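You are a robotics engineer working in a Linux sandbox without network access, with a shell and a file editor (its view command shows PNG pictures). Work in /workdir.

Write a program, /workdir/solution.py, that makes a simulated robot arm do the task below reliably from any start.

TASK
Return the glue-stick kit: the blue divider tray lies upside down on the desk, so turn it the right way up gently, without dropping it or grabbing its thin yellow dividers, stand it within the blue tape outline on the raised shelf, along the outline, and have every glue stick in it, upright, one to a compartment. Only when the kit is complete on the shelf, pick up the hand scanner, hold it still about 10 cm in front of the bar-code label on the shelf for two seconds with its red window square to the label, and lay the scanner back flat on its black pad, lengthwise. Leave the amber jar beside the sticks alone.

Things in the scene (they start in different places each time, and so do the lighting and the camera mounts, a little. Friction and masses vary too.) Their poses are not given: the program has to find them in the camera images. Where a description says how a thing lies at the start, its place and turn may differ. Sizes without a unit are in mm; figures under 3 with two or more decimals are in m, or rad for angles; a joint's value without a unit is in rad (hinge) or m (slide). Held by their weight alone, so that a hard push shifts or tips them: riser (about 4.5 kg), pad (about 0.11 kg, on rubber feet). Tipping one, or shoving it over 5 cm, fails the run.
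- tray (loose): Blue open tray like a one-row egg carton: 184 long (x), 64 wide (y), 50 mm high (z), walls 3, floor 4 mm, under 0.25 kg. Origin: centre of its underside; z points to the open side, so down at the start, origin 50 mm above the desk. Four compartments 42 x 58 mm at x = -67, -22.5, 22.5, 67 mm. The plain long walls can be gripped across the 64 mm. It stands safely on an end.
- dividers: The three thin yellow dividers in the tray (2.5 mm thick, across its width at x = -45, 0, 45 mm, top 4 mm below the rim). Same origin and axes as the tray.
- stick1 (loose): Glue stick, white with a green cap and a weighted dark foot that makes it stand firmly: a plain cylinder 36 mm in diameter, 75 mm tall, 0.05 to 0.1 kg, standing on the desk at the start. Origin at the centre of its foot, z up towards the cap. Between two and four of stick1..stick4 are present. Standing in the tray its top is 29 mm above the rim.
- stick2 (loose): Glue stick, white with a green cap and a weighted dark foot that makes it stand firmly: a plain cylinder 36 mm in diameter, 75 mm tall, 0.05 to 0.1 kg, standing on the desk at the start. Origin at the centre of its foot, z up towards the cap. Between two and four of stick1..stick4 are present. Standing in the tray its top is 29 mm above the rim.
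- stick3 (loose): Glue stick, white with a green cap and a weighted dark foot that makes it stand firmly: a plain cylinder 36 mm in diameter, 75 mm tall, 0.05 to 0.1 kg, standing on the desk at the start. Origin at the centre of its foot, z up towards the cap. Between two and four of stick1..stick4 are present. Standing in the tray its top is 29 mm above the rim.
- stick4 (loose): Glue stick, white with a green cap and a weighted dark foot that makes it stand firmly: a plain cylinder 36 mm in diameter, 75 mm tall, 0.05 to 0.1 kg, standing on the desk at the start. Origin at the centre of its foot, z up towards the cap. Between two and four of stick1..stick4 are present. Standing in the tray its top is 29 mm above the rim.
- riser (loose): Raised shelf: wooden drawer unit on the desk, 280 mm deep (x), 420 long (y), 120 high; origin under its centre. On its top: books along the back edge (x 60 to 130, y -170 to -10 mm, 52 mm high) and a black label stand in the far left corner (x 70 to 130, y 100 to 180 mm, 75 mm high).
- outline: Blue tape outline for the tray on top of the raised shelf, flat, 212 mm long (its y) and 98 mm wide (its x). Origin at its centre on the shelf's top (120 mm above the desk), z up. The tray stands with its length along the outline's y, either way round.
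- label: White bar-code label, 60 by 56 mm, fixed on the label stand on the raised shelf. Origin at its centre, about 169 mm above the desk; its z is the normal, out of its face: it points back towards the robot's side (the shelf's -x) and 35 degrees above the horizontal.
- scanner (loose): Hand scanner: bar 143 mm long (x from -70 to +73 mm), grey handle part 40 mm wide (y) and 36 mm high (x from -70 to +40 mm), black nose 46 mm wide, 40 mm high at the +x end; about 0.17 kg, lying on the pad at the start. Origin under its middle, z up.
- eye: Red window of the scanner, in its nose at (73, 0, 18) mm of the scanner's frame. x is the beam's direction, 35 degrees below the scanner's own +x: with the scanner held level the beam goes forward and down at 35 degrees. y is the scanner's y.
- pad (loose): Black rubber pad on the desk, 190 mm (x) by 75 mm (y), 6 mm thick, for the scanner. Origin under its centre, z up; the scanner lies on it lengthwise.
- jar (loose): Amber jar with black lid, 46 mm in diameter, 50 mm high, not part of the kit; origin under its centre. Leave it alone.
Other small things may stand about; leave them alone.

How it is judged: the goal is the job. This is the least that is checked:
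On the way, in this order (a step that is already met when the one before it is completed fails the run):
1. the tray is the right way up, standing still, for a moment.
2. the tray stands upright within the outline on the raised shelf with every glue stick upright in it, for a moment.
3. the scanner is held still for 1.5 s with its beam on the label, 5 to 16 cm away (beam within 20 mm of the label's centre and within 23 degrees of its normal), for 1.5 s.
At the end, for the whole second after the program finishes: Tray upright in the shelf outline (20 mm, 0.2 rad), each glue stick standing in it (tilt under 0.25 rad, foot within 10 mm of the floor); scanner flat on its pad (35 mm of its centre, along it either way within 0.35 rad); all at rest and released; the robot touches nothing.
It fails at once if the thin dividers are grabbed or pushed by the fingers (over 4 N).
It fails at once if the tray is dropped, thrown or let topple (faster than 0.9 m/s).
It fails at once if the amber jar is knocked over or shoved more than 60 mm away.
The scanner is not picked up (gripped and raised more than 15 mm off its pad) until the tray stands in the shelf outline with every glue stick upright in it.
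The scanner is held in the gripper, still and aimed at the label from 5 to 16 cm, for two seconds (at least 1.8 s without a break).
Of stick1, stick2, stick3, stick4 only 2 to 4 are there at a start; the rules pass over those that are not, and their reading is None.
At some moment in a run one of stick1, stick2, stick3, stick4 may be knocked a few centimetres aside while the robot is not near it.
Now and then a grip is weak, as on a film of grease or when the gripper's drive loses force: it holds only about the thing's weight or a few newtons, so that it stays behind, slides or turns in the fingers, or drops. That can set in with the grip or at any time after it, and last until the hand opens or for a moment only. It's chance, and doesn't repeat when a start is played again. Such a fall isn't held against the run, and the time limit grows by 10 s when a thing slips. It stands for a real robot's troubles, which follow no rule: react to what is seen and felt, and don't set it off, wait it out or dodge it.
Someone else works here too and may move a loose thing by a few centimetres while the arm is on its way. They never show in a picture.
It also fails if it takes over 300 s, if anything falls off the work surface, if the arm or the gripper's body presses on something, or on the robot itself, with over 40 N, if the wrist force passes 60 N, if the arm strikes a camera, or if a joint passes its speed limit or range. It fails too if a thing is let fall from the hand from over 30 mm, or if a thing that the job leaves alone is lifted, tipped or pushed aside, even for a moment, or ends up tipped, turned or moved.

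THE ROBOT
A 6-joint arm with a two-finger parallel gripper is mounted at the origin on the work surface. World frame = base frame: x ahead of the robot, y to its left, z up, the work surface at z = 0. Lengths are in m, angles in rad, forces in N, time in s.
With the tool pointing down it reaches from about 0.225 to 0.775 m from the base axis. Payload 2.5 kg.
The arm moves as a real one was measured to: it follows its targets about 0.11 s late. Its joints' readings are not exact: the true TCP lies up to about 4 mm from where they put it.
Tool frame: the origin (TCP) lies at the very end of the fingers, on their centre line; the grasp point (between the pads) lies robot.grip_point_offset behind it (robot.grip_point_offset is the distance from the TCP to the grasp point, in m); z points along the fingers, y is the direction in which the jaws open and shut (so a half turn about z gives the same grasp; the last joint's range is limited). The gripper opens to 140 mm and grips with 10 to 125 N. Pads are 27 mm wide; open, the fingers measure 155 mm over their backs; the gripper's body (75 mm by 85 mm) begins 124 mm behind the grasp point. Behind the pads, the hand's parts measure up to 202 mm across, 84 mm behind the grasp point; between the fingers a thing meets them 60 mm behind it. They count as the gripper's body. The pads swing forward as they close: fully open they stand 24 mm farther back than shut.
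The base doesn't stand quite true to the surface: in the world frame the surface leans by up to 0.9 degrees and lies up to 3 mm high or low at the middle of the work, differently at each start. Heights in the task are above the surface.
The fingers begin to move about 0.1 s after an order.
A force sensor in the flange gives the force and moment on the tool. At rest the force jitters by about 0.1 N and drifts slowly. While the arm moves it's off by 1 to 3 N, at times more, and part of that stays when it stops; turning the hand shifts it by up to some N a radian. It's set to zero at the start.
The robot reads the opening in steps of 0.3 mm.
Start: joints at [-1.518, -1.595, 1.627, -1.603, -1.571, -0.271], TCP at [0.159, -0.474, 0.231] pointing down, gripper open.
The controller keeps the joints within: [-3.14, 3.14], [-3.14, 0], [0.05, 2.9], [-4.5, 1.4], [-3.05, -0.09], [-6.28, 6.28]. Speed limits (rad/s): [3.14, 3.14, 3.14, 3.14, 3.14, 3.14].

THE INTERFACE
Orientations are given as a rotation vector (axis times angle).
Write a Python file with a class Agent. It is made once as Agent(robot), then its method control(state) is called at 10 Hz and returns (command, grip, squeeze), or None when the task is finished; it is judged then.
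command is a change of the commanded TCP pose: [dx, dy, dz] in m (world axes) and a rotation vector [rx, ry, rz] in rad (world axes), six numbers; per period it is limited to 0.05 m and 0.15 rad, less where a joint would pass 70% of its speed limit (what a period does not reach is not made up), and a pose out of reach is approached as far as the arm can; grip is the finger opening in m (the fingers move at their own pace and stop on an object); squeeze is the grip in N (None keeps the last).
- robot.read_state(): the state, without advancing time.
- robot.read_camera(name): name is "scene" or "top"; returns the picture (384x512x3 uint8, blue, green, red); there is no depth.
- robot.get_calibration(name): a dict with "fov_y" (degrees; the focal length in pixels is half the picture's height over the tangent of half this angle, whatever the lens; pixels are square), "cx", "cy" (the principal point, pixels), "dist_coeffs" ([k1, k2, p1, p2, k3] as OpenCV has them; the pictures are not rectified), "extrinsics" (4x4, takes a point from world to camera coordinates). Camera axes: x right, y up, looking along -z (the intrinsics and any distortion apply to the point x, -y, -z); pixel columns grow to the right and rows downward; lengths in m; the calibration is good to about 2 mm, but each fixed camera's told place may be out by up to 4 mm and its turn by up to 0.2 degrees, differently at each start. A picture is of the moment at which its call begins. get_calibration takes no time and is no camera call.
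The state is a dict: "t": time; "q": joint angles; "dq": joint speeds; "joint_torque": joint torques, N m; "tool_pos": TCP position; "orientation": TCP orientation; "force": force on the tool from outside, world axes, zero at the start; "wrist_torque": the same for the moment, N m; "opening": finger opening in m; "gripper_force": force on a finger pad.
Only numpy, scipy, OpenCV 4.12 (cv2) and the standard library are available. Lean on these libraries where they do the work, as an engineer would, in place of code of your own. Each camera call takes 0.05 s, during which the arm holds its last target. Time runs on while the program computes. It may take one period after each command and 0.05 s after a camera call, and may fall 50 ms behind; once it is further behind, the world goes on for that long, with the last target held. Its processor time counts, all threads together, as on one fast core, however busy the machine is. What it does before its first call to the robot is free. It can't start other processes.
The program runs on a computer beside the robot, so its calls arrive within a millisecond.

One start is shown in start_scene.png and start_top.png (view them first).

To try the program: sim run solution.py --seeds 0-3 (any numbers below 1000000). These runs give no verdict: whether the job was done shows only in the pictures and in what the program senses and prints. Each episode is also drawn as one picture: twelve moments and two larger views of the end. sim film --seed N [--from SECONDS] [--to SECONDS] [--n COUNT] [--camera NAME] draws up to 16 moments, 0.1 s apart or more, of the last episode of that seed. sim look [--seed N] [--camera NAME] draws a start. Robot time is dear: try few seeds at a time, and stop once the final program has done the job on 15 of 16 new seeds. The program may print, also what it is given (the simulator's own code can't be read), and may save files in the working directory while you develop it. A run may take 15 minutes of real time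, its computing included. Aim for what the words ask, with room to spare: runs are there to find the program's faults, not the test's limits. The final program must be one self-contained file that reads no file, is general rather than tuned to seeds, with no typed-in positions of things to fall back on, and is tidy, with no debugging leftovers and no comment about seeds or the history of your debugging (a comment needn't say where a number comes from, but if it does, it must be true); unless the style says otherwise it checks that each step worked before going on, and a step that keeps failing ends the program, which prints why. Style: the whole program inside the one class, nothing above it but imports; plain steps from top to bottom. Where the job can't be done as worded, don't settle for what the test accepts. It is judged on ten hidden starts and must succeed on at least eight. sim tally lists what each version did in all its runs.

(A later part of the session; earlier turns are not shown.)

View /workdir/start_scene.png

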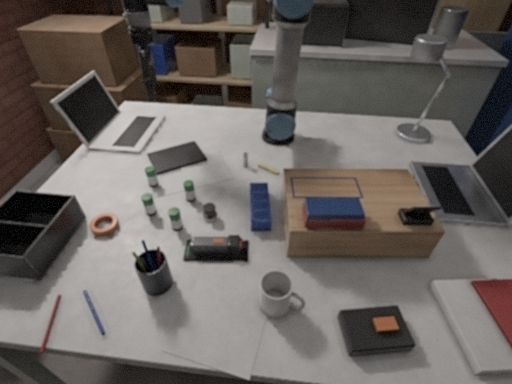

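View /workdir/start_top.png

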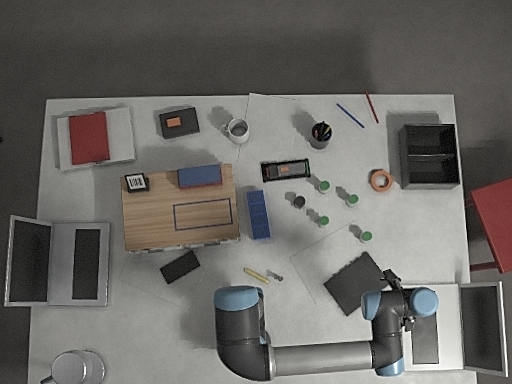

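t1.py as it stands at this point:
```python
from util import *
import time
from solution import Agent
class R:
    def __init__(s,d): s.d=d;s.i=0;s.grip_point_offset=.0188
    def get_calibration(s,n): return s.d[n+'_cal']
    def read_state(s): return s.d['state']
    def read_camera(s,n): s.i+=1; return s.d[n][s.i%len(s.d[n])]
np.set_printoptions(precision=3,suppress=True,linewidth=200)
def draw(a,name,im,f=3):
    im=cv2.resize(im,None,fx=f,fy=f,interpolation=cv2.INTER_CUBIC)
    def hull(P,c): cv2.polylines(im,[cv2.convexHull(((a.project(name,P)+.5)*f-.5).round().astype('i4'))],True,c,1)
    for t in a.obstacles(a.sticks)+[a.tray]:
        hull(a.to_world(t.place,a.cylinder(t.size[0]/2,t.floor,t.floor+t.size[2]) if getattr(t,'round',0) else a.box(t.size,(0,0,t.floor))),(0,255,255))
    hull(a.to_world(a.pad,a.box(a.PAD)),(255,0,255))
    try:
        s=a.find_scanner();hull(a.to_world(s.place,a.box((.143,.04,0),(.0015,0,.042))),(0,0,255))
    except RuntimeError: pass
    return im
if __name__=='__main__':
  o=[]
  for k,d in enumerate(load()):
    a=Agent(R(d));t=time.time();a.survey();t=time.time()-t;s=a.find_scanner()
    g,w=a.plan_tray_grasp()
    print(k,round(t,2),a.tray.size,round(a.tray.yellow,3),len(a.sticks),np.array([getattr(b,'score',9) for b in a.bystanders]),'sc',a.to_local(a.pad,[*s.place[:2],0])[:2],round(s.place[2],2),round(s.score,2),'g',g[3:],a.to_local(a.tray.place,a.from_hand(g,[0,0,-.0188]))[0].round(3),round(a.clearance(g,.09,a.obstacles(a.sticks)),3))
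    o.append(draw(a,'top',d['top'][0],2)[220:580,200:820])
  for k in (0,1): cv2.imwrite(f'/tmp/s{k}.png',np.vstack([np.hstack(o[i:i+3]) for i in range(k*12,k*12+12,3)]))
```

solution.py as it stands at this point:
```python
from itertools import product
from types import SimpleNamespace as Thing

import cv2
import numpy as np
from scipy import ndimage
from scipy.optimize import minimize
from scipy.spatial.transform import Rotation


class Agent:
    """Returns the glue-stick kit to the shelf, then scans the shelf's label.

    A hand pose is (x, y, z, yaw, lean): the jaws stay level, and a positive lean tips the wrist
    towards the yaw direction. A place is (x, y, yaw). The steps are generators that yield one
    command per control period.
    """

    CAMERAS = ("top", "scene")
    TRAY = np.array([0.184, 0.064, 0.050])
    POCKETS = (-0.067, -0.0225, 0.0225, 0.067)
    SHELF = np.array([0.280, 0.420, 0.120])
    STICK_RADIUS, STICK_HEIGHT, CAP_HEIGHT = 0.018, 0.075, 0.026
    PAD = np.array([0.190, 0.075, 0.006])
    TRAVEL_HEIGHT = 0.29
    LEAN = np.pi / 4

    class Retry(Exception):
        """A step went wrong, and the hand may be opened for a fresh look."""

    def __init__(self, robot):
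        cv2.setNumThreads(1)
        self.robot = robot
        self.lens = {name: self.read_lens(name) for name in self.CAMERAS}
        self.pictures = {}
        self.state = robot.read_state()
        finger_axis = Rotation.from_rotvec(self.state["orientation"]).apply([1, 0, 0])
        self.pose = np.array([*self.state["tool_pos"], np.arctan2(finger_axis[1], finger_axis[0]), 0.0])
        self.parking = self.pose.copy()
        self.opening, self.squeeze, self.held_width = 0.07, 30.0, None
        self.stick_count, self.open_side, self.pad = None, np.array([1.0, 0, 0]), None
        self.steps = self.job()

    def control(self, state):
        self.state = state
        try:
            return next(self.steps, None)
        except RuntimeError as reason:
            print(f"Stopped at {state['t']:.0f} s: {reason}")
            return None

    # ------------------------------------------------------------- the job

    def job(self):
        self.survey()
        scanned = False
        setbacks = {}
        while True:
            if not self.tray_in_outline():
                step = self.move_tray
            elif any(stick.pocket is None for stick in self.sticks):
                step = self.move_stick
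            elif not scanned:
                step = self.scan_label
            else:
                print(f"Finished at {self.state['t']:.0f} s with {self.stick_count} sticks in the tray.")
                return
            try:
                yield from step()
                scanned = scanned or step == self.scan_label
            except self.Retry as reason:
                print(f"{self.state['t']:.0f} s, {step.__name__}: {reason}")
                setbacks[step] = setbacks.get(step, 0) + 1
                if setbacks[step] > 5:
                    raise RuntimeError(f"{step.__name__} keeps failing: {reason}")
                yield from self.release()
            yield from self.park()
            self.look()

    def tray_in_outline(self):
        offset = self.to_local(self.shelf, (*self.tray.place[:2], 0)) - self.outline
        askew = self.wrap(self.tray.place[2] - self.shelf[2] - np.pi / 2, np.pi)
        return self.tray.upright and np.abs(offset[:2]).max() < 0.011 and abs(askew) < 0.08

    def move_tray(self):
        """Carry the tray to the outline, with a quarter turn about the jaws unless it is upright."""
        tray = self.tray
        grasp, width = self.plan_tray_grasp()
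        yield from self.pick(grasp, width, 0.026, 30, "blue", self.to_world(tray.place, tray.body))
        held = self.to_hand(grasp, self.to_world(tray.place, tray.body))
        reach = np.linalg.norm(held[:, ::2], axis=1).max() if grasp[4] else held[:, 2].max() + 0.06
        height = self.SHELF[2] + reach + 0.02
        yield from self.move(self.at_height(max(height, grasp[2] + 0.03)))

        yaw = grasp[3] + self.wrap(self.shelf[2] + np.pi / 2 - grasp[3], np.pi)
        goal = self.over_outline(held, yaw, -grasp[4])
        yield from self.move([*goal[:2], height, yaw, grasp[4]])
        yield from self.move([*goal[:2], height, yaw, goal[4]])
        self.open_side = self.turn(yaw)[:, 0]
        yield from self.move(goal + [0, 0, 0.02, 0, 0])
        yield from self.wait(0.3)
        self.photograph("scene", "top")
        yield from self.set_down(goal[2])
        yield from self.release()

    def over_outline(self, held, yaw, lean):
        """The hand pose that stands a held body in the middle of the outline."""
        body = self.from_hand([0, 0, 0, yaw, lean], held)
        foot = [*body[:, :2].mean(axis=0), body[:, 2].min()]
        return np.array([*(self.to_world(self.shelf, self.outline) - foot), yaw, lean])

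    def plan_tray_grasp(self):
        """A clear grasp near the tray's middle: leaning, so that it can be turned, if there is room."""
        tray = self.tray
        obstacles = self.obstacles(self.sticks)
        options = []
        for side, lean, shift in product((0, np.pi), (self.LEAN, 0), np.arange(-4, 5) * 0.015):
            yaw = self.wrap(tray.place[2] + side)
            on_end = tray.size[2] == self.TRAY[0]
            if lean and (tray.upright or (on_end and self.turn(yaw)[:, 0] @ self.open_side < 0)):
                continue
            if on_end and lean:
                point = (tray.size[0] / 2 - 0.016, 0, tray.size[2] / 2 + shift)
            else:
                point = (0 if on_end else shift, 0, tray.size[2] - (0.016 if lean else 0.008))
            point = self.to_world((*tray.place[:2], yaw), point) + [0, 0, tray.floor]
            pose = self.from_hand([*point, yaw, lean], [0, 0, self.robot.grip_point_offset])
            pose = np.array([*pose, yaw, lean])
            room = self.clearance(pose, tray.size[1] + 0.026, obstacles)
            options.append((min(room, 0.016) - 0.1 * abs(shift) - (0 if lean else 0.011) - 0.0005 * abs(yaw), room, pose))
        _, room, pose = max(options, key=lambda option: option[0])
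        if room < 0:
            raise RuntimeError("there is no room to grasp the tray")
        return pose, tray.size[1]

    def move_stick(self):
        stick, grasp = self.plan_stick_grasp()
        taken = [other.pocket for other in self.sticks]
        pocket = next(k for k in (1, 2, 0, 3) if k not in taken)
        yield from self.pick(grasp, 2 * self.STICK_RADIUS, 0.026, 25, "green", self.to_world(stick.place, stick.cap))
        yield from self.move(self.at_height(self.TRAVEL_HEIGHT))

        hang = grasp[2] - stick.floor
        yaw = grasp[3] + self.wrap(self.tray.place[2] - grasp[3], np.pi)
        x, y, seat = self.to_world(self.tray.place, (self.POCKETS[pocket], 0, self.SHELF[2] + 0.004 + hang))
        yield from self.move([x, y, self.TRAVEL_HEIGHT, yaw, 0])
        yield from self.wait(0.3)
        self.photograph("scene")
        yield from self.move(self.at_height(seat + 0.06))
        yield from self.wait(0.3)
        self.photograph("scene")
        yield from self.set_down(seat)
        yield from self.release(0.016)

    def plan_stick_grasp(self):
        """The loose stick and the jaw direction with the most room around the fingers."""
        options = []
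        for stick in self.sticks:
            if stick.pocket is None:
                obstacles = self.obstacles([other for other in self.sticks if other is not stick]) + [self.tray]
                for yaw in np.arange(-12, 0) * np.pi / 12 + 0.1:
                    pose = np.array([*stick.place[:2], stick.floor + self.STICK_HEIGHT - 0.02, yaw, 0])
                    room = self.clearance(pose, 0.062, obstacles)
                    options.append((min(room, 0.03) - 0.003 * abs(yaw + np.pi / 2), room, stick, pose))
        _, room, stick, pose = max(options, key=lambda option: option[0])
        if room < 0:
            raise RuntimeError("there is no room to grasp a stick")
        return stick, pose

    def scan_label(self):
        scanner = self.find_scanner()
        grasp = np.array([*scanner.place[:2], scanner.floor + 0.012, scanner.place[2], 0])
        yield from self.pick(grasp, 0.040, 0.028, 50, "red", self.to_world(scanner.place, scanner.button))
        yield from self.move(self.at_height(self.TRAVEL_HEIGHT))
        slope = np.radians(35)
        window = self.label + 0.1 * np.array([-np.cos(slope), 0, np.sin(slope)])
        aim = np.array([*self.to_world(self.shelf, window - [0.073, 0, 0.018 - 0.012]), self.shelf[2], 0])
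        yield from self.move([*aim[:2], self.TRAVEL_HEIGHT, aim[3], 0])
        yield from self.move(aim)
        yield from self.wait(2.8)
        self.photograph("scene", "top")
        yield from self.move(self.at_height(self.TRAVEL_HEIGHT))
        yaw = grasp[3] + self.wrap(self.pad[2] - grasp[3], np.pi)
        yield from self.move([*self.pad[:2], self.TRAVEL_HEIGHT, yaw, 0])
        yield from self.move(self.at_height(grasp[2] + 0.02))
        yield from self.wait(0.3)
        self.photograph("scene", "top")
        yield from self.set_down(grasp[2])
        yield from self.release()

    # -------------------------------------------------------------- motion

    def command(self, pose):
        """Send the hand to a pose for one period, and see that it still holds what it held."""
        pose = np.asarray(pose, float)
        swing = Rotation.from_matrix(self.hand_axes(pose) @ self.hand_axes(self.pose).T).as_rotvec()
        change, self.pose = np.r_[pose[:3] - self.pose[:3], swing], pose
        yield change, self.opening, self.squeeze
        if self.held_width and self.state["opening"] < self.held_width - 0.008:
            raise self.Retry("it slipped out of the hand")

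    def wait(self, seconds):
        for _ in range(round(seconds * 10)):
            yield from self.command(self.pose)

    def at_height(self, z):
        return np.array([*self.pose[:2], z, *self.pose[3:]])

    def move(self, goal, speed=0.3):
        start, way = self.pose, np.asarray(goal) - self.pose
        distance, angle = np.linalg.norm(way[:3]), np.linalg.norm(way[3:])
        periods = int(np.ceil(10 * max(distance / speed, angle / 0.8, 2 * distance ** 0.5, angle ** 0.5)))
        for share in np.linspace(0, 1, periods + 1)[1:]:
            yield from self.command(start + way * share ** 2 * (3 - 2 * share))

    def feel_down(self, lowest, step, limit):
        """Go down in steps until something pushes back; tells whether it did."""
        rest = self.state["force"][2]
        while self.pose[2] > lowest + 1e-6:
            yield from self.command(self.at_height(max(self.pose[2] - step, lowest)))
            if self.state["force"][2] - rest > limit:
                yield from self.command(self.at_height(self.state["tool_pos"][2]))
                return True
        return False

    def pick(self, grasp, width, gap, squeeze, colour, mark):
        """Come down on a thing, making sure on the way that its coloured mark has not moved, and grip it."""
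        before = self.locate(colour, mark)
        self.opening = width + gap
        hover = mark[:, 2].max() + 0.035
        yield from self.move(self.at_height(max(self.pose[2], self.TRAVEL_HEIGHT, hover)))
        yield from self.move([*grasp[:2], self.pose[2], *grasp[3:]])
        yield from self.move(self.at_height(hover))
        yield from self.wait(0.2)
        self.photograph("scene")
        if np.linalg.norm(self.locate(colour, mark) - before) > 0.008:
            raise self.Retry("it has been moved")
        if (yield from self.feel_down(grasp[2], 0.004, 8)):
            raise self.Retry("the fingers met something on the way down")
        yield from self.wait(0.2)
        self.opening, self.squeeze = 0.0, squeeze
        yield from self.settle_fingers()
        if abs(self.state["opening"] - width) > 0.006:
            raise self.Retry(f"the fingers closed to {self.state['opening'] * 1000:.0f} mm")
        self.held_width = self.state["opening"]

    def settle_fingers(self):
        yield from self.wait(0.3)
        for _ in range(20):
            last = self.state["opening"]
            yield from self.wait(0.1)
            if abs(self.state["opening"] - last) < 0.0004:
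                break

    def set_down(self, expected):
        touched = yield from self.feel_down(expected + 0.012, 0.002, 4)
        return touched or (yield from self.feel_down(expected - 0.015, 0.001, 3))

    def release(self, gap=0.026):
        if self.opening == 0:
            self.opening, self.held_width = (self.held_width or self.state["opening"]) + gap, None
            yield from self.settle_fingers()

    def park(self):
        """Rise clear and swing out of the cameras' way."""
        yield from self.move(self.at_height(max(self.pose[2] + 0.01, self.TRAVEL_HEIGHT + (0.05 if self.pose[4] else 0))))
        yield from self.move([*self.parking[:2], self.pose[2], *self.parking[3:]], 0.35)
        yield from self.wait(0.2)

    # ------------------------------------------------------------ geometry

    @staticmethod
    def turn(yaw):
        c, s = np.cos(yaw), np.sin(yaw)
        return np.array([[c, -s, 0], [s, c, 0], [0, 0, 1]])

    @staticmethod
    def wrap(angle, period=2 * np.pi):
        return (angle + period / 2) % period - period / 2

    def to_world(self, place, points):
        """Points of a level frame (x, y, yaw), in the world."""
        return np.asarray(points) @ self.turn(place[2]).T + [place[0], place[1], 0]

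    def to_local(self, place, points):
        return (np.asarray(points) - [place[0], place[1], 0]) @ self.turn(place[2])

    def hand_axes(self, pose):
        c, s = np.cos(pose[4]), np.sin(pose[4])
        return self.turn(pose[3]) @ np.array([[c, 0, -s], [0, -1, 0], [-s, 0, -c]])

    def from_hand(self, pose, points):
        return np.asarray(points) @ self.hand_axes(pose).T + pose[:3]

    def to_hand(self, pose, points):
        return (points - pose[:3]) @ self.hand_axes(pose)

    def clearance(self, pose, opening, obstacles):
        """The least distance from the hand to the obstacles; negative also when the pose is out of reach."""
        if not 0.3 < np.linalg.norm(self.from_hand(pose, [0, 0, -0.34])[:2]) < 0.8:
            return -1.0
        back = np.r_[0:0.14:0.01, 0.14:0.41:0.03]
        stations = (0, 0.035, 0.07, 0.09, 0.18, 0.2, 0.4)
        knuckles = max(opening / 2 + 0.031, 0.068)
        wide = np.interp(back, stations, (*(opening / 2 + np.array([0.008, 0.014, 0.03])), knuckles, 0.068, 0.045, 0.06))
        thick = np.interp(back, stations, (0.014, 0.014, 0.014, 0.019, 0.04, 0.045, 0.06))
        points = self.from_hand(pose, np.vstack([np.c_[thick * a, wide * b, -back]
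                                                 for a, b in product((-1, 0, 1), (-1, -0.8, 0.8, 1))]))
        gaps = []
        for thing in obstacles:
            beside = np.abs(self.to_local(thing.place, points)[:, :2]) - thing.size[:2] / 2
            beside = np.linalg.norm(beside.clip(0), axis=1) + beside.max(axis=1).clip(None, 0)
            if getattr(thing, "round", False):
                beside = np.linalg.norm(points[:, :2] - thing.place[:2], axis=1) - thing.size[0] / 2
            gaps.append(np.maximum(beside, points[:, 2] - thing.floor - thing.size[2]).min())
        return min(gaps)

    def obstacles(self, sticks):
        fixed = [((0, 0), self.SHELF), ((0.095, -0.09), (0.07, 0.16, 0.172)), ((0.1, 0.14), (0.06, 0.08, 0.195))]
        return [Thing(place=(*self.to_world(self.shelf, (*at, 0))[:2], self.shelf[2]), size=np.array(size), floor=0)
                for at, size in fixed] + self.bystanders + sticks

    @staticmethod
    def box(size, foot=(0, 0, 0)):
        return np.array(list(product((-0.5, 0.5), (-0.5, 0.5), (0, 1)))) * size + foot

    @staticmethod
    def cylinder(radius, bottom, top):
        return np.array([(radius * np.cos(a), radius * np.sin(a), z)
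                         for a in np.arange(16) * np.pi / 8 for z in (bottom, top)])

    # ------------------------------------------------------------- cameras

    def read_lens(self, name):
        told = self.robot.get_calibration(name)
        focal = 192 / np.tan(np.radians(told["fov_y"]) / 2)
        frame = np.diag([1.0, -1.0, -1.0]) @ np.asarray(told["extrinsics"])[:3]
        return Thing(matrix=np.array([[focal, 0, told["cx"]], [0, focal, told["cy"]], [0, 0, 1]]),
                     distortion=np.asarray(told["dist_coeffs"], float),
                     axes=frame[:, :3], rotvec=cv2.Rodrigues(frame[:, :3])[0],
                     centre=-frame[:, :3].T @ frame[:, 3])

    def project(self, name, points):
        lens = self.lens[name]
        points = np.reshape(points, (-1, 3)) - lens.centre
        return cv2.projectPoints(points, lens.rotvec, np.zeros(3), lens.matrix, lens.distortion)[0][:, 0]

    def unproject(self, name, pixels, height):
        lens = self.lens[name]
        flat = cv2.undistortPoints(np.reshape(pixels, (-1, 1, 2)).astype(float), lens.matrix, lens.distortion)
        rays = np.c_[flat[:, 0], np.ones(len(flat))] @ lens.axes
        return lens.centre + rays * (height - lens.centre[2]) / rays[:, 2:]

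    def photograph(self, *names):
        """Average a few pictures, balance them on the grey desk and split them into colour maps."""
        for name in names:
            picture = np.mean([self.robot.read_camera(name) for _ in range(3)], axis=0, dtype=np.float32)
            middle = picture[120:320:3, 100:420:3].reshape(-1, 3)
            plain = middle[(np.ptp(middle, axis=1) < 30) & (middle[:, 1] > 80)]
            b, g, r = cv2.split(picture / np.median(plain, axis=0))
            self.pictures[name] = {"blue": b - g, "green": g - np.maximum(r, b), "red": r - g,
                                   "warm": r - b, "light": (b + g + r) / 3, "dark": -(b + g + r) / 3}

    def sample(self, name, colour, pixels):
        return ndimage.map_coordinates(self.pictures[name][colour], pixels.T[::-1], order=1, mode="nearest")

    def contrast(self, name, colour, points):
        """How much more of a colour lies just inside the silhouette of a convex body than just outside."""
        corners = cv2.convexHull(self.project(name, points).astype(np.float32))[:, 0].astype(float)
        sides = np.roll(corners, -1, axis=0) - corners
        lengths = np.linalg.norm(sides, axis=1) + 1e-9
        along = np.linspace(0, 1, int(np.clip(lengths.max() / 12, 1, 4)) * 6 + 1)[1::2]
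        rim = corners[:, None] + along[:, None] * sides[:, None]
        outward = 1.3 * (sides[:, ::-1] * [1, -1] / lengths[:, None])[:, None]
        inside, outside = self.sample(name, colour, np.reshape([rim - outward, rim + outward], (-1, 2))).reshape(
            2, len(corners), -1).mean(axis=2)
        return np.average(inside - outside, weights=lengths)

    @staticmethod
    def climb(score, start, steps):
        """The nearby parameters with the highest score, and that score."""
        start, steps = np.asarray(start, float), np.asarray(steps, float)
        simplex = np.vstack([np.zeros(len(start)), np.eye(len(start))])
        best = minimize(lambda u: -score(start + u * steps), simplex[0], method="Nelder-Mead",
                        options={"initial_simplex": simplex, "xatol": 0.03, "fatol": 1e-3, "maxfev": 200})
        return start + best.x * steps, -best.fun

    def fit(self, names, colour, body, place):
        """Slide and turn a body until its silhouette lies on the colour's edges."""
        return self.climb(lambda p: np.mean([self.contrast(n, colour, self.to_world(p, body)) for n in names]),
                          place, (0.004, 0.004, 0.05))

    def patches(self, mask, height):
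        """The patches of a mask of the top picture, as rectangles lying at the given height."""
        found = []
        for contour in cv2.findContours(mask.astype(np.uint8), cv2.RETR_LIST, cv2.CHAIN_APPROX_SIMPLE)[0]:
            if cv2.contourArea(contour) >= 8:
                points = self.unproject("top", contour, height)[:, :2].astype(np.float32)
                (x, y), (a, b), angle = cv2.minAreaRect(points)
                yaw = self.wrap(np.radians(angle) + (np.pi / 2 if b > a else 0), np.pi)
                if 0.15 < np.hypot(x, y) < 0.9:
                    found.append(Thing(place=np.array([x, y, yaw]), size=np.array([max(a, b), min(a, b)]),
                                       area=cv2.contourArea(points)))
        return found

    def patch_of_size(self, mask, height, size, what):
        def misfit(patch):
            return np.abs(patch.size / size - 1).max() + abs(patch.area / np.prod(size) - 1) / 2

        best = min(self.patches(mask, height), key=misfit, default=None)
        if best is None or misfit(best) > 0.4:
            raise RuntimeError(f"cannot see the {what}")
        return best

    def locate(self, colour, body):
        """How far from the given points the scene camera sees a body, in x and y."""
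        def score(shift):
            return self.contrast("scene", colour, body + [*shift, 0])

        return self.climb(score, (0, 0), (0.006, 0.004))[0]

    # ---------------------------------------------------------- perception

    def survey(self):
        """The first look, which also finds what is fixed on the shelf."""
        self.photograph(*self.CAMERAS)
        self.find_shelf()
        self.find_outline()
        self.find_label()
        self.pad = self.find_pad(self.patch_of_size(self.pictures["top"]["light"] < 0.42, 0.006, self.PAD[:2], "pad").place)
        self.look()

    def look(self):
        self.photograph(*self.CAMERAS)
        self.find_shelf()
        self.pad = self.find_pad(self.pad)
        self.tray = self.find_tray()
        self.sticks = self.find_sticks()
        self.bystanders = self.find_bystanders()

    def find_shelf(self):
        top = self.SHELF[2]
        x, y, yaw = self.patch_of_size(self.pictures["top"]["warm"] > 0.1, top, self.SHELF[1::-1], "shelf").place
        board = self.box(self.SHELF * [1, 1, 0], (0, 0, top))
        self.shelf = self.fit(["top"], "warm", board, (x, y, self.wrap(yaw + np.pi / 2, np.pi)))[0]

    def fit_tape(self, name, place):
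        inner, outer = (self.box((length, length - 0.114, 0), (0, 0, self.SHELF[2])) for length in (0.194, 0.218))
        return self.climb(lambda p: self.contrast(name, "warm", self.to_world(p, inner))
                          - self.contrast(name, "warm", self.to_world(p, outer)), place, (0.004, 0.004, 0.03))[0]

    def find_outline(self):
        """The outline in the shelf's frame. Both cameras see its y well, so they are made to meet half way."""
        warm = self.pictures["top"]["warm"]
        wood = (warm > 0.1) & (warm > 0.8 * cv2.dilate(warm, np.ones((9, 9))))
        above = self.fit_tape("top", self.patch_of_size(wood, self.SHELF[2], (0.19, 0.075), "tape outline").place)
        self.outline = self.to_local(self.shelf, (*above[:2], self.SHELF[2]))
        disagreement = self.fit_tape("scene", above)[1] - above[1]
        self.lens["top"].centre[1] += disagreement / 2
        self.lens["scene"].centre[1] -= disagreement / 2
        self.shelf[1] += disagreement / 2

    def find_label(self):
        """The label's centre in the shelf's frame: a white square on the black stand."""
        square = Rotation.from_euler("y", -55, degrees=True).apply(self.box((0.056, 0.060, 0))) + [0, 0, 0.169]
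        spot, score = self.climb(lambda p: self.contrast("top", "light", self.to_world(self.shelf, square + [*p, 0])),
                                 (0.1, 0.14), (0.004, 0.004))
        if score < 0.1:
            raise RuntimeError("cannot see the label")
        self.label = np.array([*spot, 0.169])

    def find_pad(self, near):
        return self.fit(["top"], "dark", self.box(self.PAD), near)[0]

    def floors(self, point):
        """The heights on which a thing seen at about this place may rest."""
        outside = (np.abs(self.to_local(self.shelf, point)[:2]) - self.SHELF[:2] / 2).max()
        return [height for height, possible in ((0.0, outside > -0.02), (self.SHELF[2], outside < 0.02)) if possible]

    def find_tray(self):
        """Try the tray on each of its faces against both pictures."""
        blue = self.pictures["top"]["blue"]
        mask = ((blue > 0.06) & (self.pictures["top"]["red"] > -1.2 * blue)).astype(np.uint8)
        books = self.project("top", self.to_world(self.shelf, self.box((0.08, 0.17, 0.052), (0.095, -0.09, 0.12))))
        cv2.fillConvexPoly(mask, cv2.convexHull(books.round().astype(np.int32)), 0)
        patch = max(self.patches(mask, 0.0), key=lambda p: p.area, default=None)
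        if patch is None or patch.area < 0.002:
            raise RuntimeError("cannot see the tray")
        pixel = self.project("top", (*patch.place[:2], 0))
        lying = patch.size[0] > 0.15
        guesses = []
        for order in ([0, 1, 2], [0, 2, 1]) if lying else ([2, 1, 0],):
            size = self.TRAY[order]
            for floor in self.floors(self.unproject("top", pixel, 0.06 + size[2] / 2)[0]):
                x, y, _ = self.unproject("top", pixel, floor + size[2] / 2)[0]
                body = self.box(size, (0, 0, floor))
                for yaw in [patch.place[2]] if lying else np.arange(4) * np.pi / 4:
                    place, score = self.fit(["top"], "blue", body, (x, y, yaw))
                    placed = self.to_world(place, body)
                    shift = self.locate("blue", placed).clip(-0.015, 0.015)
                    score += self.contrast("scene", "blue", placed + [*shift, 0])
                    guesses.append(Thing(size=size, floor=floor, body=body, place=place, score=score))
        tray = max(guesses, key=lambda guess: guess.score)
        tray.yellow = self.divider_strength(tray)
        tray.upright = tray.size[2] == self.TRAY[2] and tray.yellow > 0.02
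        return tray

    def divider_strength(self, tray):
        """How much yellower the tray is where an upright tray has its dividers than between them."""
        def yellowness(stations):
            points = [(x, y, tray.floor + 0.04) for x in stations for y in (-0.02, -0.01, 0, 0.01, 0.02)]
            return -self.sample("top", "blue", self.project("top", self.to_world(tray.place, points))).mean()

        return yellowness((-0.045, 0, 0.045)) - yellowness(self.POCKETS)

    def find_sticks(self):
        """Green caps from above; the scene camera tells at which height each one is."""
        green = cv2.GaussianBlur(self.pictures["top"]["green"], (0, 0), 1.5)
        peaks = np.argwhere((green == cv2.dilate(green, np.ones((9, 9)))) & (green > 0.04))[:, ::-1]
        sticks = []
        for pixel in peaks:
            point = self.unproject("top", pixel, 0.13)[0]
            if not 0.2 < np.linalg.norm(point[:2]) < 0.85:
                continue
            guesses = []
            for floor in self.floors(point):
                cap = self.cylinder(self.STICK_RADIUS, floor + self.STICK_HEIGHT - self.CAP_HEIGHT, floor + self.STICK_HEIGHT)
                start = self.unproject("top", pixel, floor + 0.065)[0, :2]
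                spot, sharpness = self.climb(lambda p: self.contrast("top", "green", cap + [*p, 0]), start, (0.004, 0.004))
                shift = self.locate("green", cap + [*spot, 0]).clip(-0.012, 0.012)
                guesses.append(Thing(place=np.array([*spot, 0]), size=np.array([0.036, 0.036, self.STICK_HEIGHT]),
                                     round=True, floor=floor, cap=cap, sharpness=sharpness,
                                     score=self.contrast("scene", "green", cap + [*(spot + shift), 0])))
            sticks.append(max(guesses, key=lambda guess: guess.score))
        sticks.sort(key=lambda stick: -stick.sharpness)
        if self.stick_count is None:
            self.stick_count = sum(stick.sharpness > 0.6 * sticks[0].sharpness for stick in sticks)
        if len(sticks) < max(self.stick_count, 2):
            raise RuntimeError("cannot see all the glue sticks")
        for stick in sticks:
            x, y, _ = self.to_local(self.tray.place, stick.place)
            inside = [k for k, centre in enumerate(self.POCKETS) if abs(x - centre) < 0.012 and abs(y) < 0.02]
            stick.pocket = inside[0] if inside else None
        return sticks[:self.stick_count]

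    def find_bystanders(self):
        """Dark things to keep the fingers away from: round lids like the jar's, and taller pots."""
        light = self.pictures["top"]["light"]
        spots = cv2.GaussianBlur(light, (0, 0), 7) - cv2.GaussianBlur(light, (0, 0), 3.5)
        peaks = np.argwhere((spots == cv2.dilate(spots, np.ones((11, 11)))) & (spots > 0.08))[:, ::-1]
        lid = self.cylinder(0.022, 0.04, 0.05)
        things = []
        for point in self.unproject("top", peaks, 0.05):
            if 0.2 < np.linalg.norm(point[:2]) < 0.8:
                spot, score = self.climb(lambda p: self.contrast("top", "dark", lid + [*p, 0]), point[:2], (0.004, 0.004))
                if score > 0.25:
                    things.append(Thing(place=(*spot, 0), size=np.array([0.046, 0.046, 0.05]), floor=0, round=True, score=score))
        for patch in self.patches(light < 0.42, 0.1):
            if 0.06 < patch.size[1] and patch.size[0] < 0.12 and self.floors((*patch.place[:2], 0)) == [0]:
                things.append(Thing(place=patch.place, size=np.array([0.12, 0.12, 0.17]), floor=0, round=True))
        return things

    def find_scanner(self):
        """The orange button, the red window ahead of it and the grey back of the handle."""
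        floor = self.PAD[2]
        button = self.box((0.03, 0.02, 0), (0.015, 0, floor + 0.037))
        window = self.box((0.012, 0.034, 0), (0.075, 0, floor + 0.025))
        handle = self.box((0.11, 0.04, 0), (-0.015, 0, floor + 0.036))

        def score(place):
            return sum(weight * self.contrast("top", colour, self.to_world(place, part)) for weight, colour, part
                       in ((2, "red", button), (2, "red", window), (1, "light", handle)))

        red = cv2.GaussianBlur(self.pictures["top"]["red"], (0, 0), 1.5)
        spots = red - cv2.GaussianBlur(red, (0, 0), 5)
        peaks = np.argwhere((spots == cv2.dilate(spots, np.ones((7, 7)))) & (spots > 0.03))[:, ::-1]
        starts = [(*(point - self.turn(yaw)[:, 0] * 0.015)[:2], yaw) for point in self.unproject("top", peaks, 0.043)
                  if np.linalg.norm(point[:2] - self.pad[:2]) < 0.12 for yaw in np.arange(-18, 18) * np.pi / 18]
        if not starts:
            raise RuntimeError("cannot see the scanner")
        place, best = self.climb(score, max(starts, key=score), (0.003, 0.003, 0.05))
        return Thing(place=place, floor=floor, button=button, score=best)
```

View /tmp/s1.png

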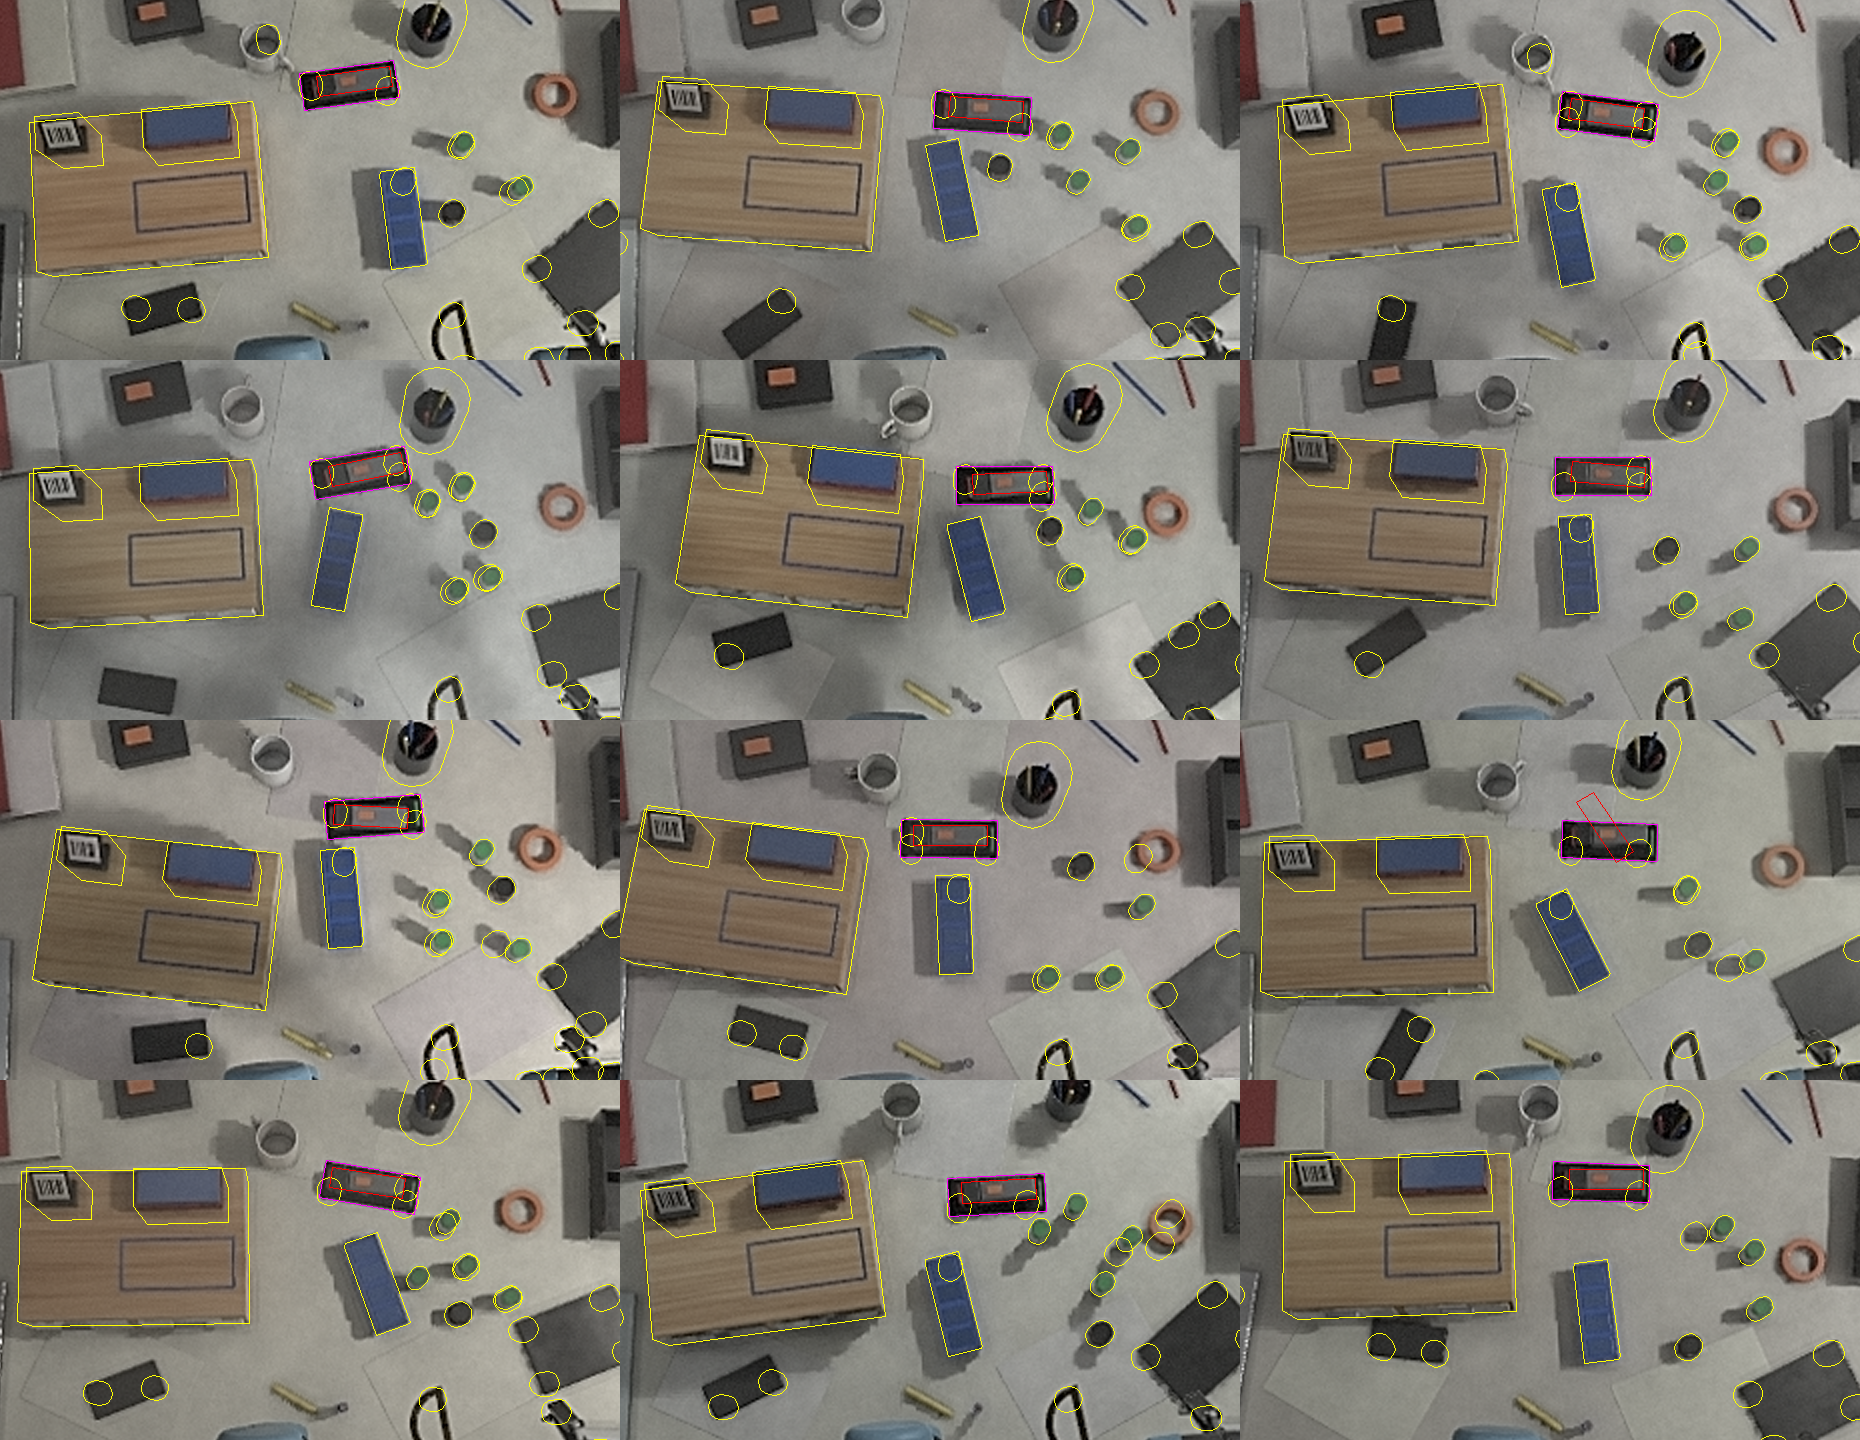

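```bash
cd /workdir; python3 - <<'E'
s=open('solution.py').read()
s=s.replace('''    def contrast(self, name, colour, points):
        """How much more of a colour lies just inside the silhouette of a convex body than just outside."""
''','''    def edges(self, name, colour, points):
        """For each side of a convex body's silhouette: how much more colour lies inside than outside, and its length."""
''').replace('''        return np.average(inside - outside, weights=lengths)
''','''        return inside - outside, lengths

    def contrast(self, name, colour, points):
        steps, lengths = self.edges(name, colour, points)
        return steps @ lengths / lengths.sum()
''')
i=s.index("    def find_bystanders");j=s.index("    def find_scanner")
s=s[:i]+'''    def find_bystanders(self):
        """What the hand must stay clear of: the jar, by its round black lid, and any dark pot."""
        light = self.pictures["top"]["light"]
        spots = cv2.GaussianBlur(light, (0, 0), 7) - cv2.GaussianBlur(light + 2 * self.pictures["top"]["green"], (0, 0), 3.5)
        lid = self.cylinder(0.022, 0.04, 0.05)
        lids = []
        for point in self.unproject("top", self.peaks(spots, 0.05), 0.05):
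            if 0.3 < np.linalg.norm(point[:2]) < 0.8:
                spot = self.climb(lambda p: self.contrast("top", "dark", lid + [*p, 0]), point[:2], (0.004, 0.004))[0]
                roundness = np.percentile(self.edges("top", "dark", lid + [*spot, 0])[0], 25)
                if all(np.linalg.norm(spot - stick.place[:2]) > 0.025 for stick in self.sticks):
                    lids.append((roundness, *spot))
        self.dbg=sorted(lids)[::-1][:3]
        things = [Thing(place=(x, y, 0), size=np.array([0.046, 0.046, 0.05]), floor=0, round=True)
                  for _, x, y in sorted(lids)[-1:]]
        for patch in self.patches(light < 0.42, 0.1):
            if 0.06 < patch.size[1] and patch.size[0] < 0.14 and self.floors((*patch.place[:2], 0)) == [0]:
                things.append(Thing(place=patch.place, size=np.array([0.11, 0.11, 0.17]), floor=0, round=True))
        return things

'''+s[j:]
s=s.replace('''    def patches(self''','''    @staticmethod
    def peaks(image, least):
        """Pixels (column, row) of the local maxima."""
        return np.argwhere((image == cv2.dilate(image, np.ones((9, 9)))) & (image > least))[:, ::-1]

    def patches(self''')
s=s.replace('''        peaks = np.argwhere((green == cv2.dilate(green, np.ones((9, 9)))) & (green > 0.04))[:, ::-1]
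''','').replace("for pixel in peaks:","for pixel in self.peaks(green, 0.04):")
s=s.replace('''        peaks = np.argwhere((spots == cv2.dilate(spots, np.ones((7, 7)))) & (spots > 0.03))[:, ::-1]
''','''        peaks = self.peaks(spots, 0.03)
''').replace("place, best = self.climb(score, max(starts, key=score), (0.003, 0.003, 0.05))","""place, best = max((self.climb(score, start, (0.003, 0.003, 0.05)) for start in sorted(starts, key=score)[-8:]),
                          key=lambda fitted: fitted[1])""")
open('solution.py','w').write(s)
E
sed -i "s/np.array(\[getattr(b,'score',9) for b in a.bystanders\])/len(a.bystanders),np.array(a.dbg)[:,0]/" t1.py; python3 t1.py
cat > devtail.py <<'E'


import pickle, os, time, traceback, sys
Base = Agent
class Agent(Base):
    def __init__(s, robot):
        s.L=[];s.P=[];s.raw={}
        class W:
            grip_point_offset=robot.grip_point_offset
            get_calibration=staticmethod(robot.get_calibration)
            read_state=staticmethod(robot.read_state)
            @staticmethod
            def read_camera(n):
                im=robot.read_camera(n);s.raw.setdefault(n,[]).append(im);return im
        s.fn=f'logs/{time.time_ns()}.pk'
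        s.cal={n+'_cal':robot.get_calibration(n) for n in Base.CAMERAS}
        Base.__init__(s, W)
    def photograph(s,*n):
        s.raw={};Base.photograph(s,*n)
        s.P.append(dict(t=s.state['t'],who=sys._getframe(1).f_code.co_name,pose=s.pose.copy(),state=s.state,**s.raw,**s.cal,
           know={k:getattr(s,k,None) for k in ('shelf','outline','label','pad','tray','sticks','stick_count','open_side')},centres={n:s.lens[n].centre.copy() for n in s.lens}))
        s.dump()
    def dump(s):
        with open(s.fn,'ab') as f: pickle.dump((s.L,s.P),f)
        s.L=[];s.P=[]
    def look(s):
        Base.look(s)
        np.set_printoptions(precision=3,suppress=True,linewidth=200)
        t=s.tray
        print(f"  look {s.state['t']:.0f} tray h{t.size[2]} fl{t.floor} {t.place} off{(s.to_local(s.shelf,(*t.place[:2],0))-s.outline)[:2]} y{t.yellow:.2f} s{t.score:.2f}",' '.join(f"[{k.pocket} {k.floor:.2f} {k.place[:2] if k.pocket is None else (s.to_local(t.place,k.place)[:2]-[s.POCKETS[k.pocket],0])} {k.sharpness:.2f} {k.score:.2f}]" for k in s.sticks))
    def control(s,state):
        try: r=Base.control(s,state)
        except Exception: traceback.print_exc(file=sys.stdout); r=None
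        s.L.append(dict(state,cmd=s.pose.copy(),grip=s.opening,held=s.held_width))
        if r is None or len(s.L)>20: s.dump()
        return r
E
mkdir -p logs; cat > run.sh <<'E'
#!/bin/bash
# usage: run.sh seed...   (logging wrapper around solution.py)
cat solution.py devtail.py > dev.py
for s in "$@"; do mkdir -p logs/$s; rm -f logs/$s/*; sed "s#logs/{time.time_ns()}.pk#logs/$s/log.pk#" dev.py > dev_$s.py; ( sim run dev_$s.py --seeds $s > logs/$s/out.txt 2>&1; rm dev_$s.py ) ; cat logs/$s/out.txt; done
E
chmod +x run.sh; time ./run.sh 0
```

```text
0 0.38 [0.184 0.064 0.05 ] -0.054 4 3 [0.455 0.125 0.083] sc [ 0.006 -0.003] 1.67 0.72 g [0.429 0.785] 0.0 0.05
1 0.37 [0.184 0.064 0.05 ] -0.065 3 5 [0.399 0.195 0.137] sc [ 0.003 -0.007] 1.55 0.74 g [-0.081  0.785] 0.0 0.054
2 0.43 [0.184 0.064 0.05 ] -0.066 3 4 [0.254 0.193 0.14 ] sc [ 0.004 -0.005] 1.62 0.68 g [-0.29   0.785] 0.0 0.044
3 0.36 [0.184 0.064 0.05 ] -0.039 3 3 [0.294 0.216 0.07 ] sc [ 0.001 -0.004] 1.62 0.81 g [-0.306  0.785] 0.0 0.035
4 0.38 [0.184 0.064 0.05 ] -0.041 3 5 [0.407 0.178 0.134] sc [-0.014  0.002] 1.36 0.7 g [0.407 0.785] -0.06 0.016
5 0.35 [0.184 0.064 0.05 ] -0.054 4 4 [0.465 0.191 0.145] sc [ 0.005 -0.001] 1.56 0.66 g [-0.302  0.785] 0.0 0.055
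6 0.4 [0.184 0.064 0.05 ] -0.069 3 4 [0.334 0.188 0.185] sc [0.008 0.002] 1.46 0.62 g [0.239 0.785] 0.0 0.053
7 0.42 [0.184 0.064 0.05 ] -0.057 4 4 [0.307 0.195 0.115] sc [0.005 0.004] 1.58 0.65 g [-0.093  0.785] 0.0 0.038
8 0.38 [0.184 0.064 0.05 ] -0.055 4 4 [0.348 0.171 0.168] sc [-0.006  0.   ] 1.45 0.63 g [-0.115  0.785] -0.015 0.018
9 0.38 [0.184 0.064 0.05 ] -0.046 2 4 [0.38  0.107 0.085] sc [-0.012  0.005] 1.47 0.89 g [-2.76   0.785] 0.0 0.031
10 0.42 [0.184 0.064 0.05 ] -0.048 2 3 [0.284 0.163 0.146] sc [ 0.008 -0.003] 1.58 0.71 g [0.364 0.785] 0.0 0.066
11 0.42 [0.184 0.064 0.05 ] -0.078 2 3 [0.398 0.145 0.14 ] sc [ 0.012 -0.004] 1.72 0.71 g [-0.349  0.785] 0.0 0.019
12 0.39 [0.184 0.064 0.05 ] -0.084 2 5 [0.472 0.08  0.071] sc [ 0.01  -0.004] 1.7 0.73 g [0.112 0.785] 0.015 0.015
13 0.39 [0.184 0.064 0.05 ] -0.065 4 3 [0.276 0.191 0.128] sc [-0.004  0.002] 1.48 0.63 g [-2.952  0.785] 0.0 0.022
14 0.43 [0.184 0.064 0.05 ] -0.067 4 4 [0.361 0.183 0.133] sc [0.003 0.005] 1.44 0.92 g [0.201 0.785] 0.0 0.014
15 0.39 [0.184 0.064 0.05 ] -0.074 4 4 [0.258 0.16  0.131] sc [ 0.012 -0.005] 1.75 0.7 g [-0.219  0.785] 0.0 0.039
16 0.4 [0.184 0.064 0.05 ] -0.045 3 4 [0.346 0.148 0.109] sc [ 0.009 -0.005] 1.68 0.85 g [-2.833  0.785] 0.0 0.039
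17 0.43 [0.184 0.064 0.05 ] -0.056 3 5 [0.351 0.179 0.116] sc [ 0.009 -0.006] 1.52 0.58 g [0.096 0.785] 0.0 0.067
18 0.49 [0.184 0.064 0.05 ] -0.098 4 4 [0.247 0.201 0.173] sc [-0.008 -0.009] 1.49 0.89 g [0.067 0.785] 0.0 0.033
19 0.4 [0.184 0.064 0.05 ] -0.05 3 5 [0.287 0.212 0.139] sc [ 0.003 -0.003] 1.57 0.75 g [0.042 0.785] 0.0 0.056
20 0.36 [0.184 0.064 0.05 ] -0.074 2 4 [0.216 0.138 0.118] sc [-0.002  0.002] 1.52 0.47 g [0.437 0.785] 0.0 0.037
21 0.42 [0.184 0.064 0.05 ] -0.028 4 5 [0.377 0.167 0.163] sc [0.006 0.002] 1.46 0.59 g [0.368 0.785] 0.03 0.015
22 0.42 [0.184 0.064 0.05 ] -0.082 4 4 [0.482 0.212 0.178] sc [ 0.003 -0.001] 1.63 0.61 g [0.242 0.785] 0.0 0.048
23 0.42 [0.184 0.064 0.05 ] -0.077 3 4 [0.455 0.175 0.141] sc [ 0.01  -0.005] 1.68 0.89 g [0.22  0.785] 0.0 0.068
seed 0: ran (97.97 s, 2.42 s of it while the program computed)
  peaks (forces smoothed over 0.04 s; joint_speed as a share of its limit): {'wrist_N': 16.82, 'joint_speed': 0.4}; upsets: ['stick1 knocked at 52.8 s']
  printed:
      look 0 tray h0.05 fl0.0 [ 0.475 -0.137  0.429] off[-0.084 -0.321] y-0.05 s0.25 [None 0.00 [ 0.535 -0.444] 0.11 0.07] [None 0.00 [ 0.612 -0.253] 0.10 0.07] [None 0.00 [ 0.543 -0.261] 0.10 0.07] [None 0.00 [ 0.473 -0.317] 0.10 0.08]
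      look 20 tray h0.05 fl0.0 [ 0.169  0.04  -1.386] off[-0.365 -0.105] y-0.01 s0.04 [None 0.00 [ 0.535 -0.444] 0.11 0.07] [None 0.00 [ 0.612 -0.253] 0.10 0.07] [None 0.00 [ 0.543 -0.261] 0.10 0.06] [None 0.00 [ 0.474 -0.317] 0.10 0.07]
    28 s, move_tray: the fingers closed to 0 mm
      look 34 tray h0.05 fl0.0 [ 0.171  0.038 -1.443] off[-0.363 -0.107] y-0.01 s0.04 [None 0.00 [ 0.535 -0.444] 0.11 0.07] [None 0.00 [ 0.612 -0.253] 0.10 0.07] [None 0.00 [ 0.543 -0.261] 0.10 0.06] [None 0.00 [ 0.474 -0.317] 0.10 0.07]
    43 s, move_tray: the fingers closed to 0 mm
      look 48 tray h0.05 fl0.0 [ 0.169  0.039 -1.398] off[-0.365 -0.107] y-0.01 s0.04 [None 0.00 [ 0.535 -0.444] 0.11 0.07] [None 0.00 [ 0.612 -0.253] 0.10 0.07] [None 0.00 [ 0.542 -0.261] 0.10 0.06] [None 0.00 [ 0.473 -0.317] 0.10 0.07]
    54 s, move_tray: it has been moved
      look 59 tray h0.05 fl0.0 [ 0.168  0.044 -1.38 ] off[-0.364 -0.101] y-0.01 s0.04 [None 0.00 [ 0.467 -0.434] 0.11 0.07] [None 0.00 [ 0.612 -0.253] 0.10 0.07] [None 0.00 [ 0.543 -0.261] 0.10 0.06] [None 0.00 [ 0.474 -0.317] 0.10 0.07]
    68 s, move_tray: the fingers closed to 0 mm
      look 74 tray h0.05 fl0.0 [ 0.166  0.044 -1.342] off[-0.367 -0.101] y-0.01 s0.04 [None 0.00 [ 0.467 -0.434] 0.11 0.07] [None 0.00 [ 0.612 -0.253] 0.10 0.07] [None 0.00 [ 0.543 -0.261] 0.10 0.07] [None 0.00 [ 0.473 -0.317] 0.10 0.07]
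    82 s, move_tray: the fingers closed to 0 mm
      look 88 tray h0.05 fl0.0 [ 0.168  0.044 -1.362] off[-0.365 -0.101] y-0.01 s0.04 [None 0.00 [ 0.467 -0.434] 0.11 0.07] [None 0.00 [ 0.612 -0.253] 0.10 0.07] [None 0.00 [ 0.543 -0.261] 0.10 0.06] [None 0.00 [ 0.473 -0.317] 0.10 0.07]
    97 s, move_tray: the fingers closed to 0 mm
    Stopped at 97 s: move_tray keeps failing: the fingers closed to 0 mm
seed 0 drawn, picture: /workdir/pics/film_25_0.png
1 run

real	1m20.200s
user	0m0.033s
sys	0m0.013s
```

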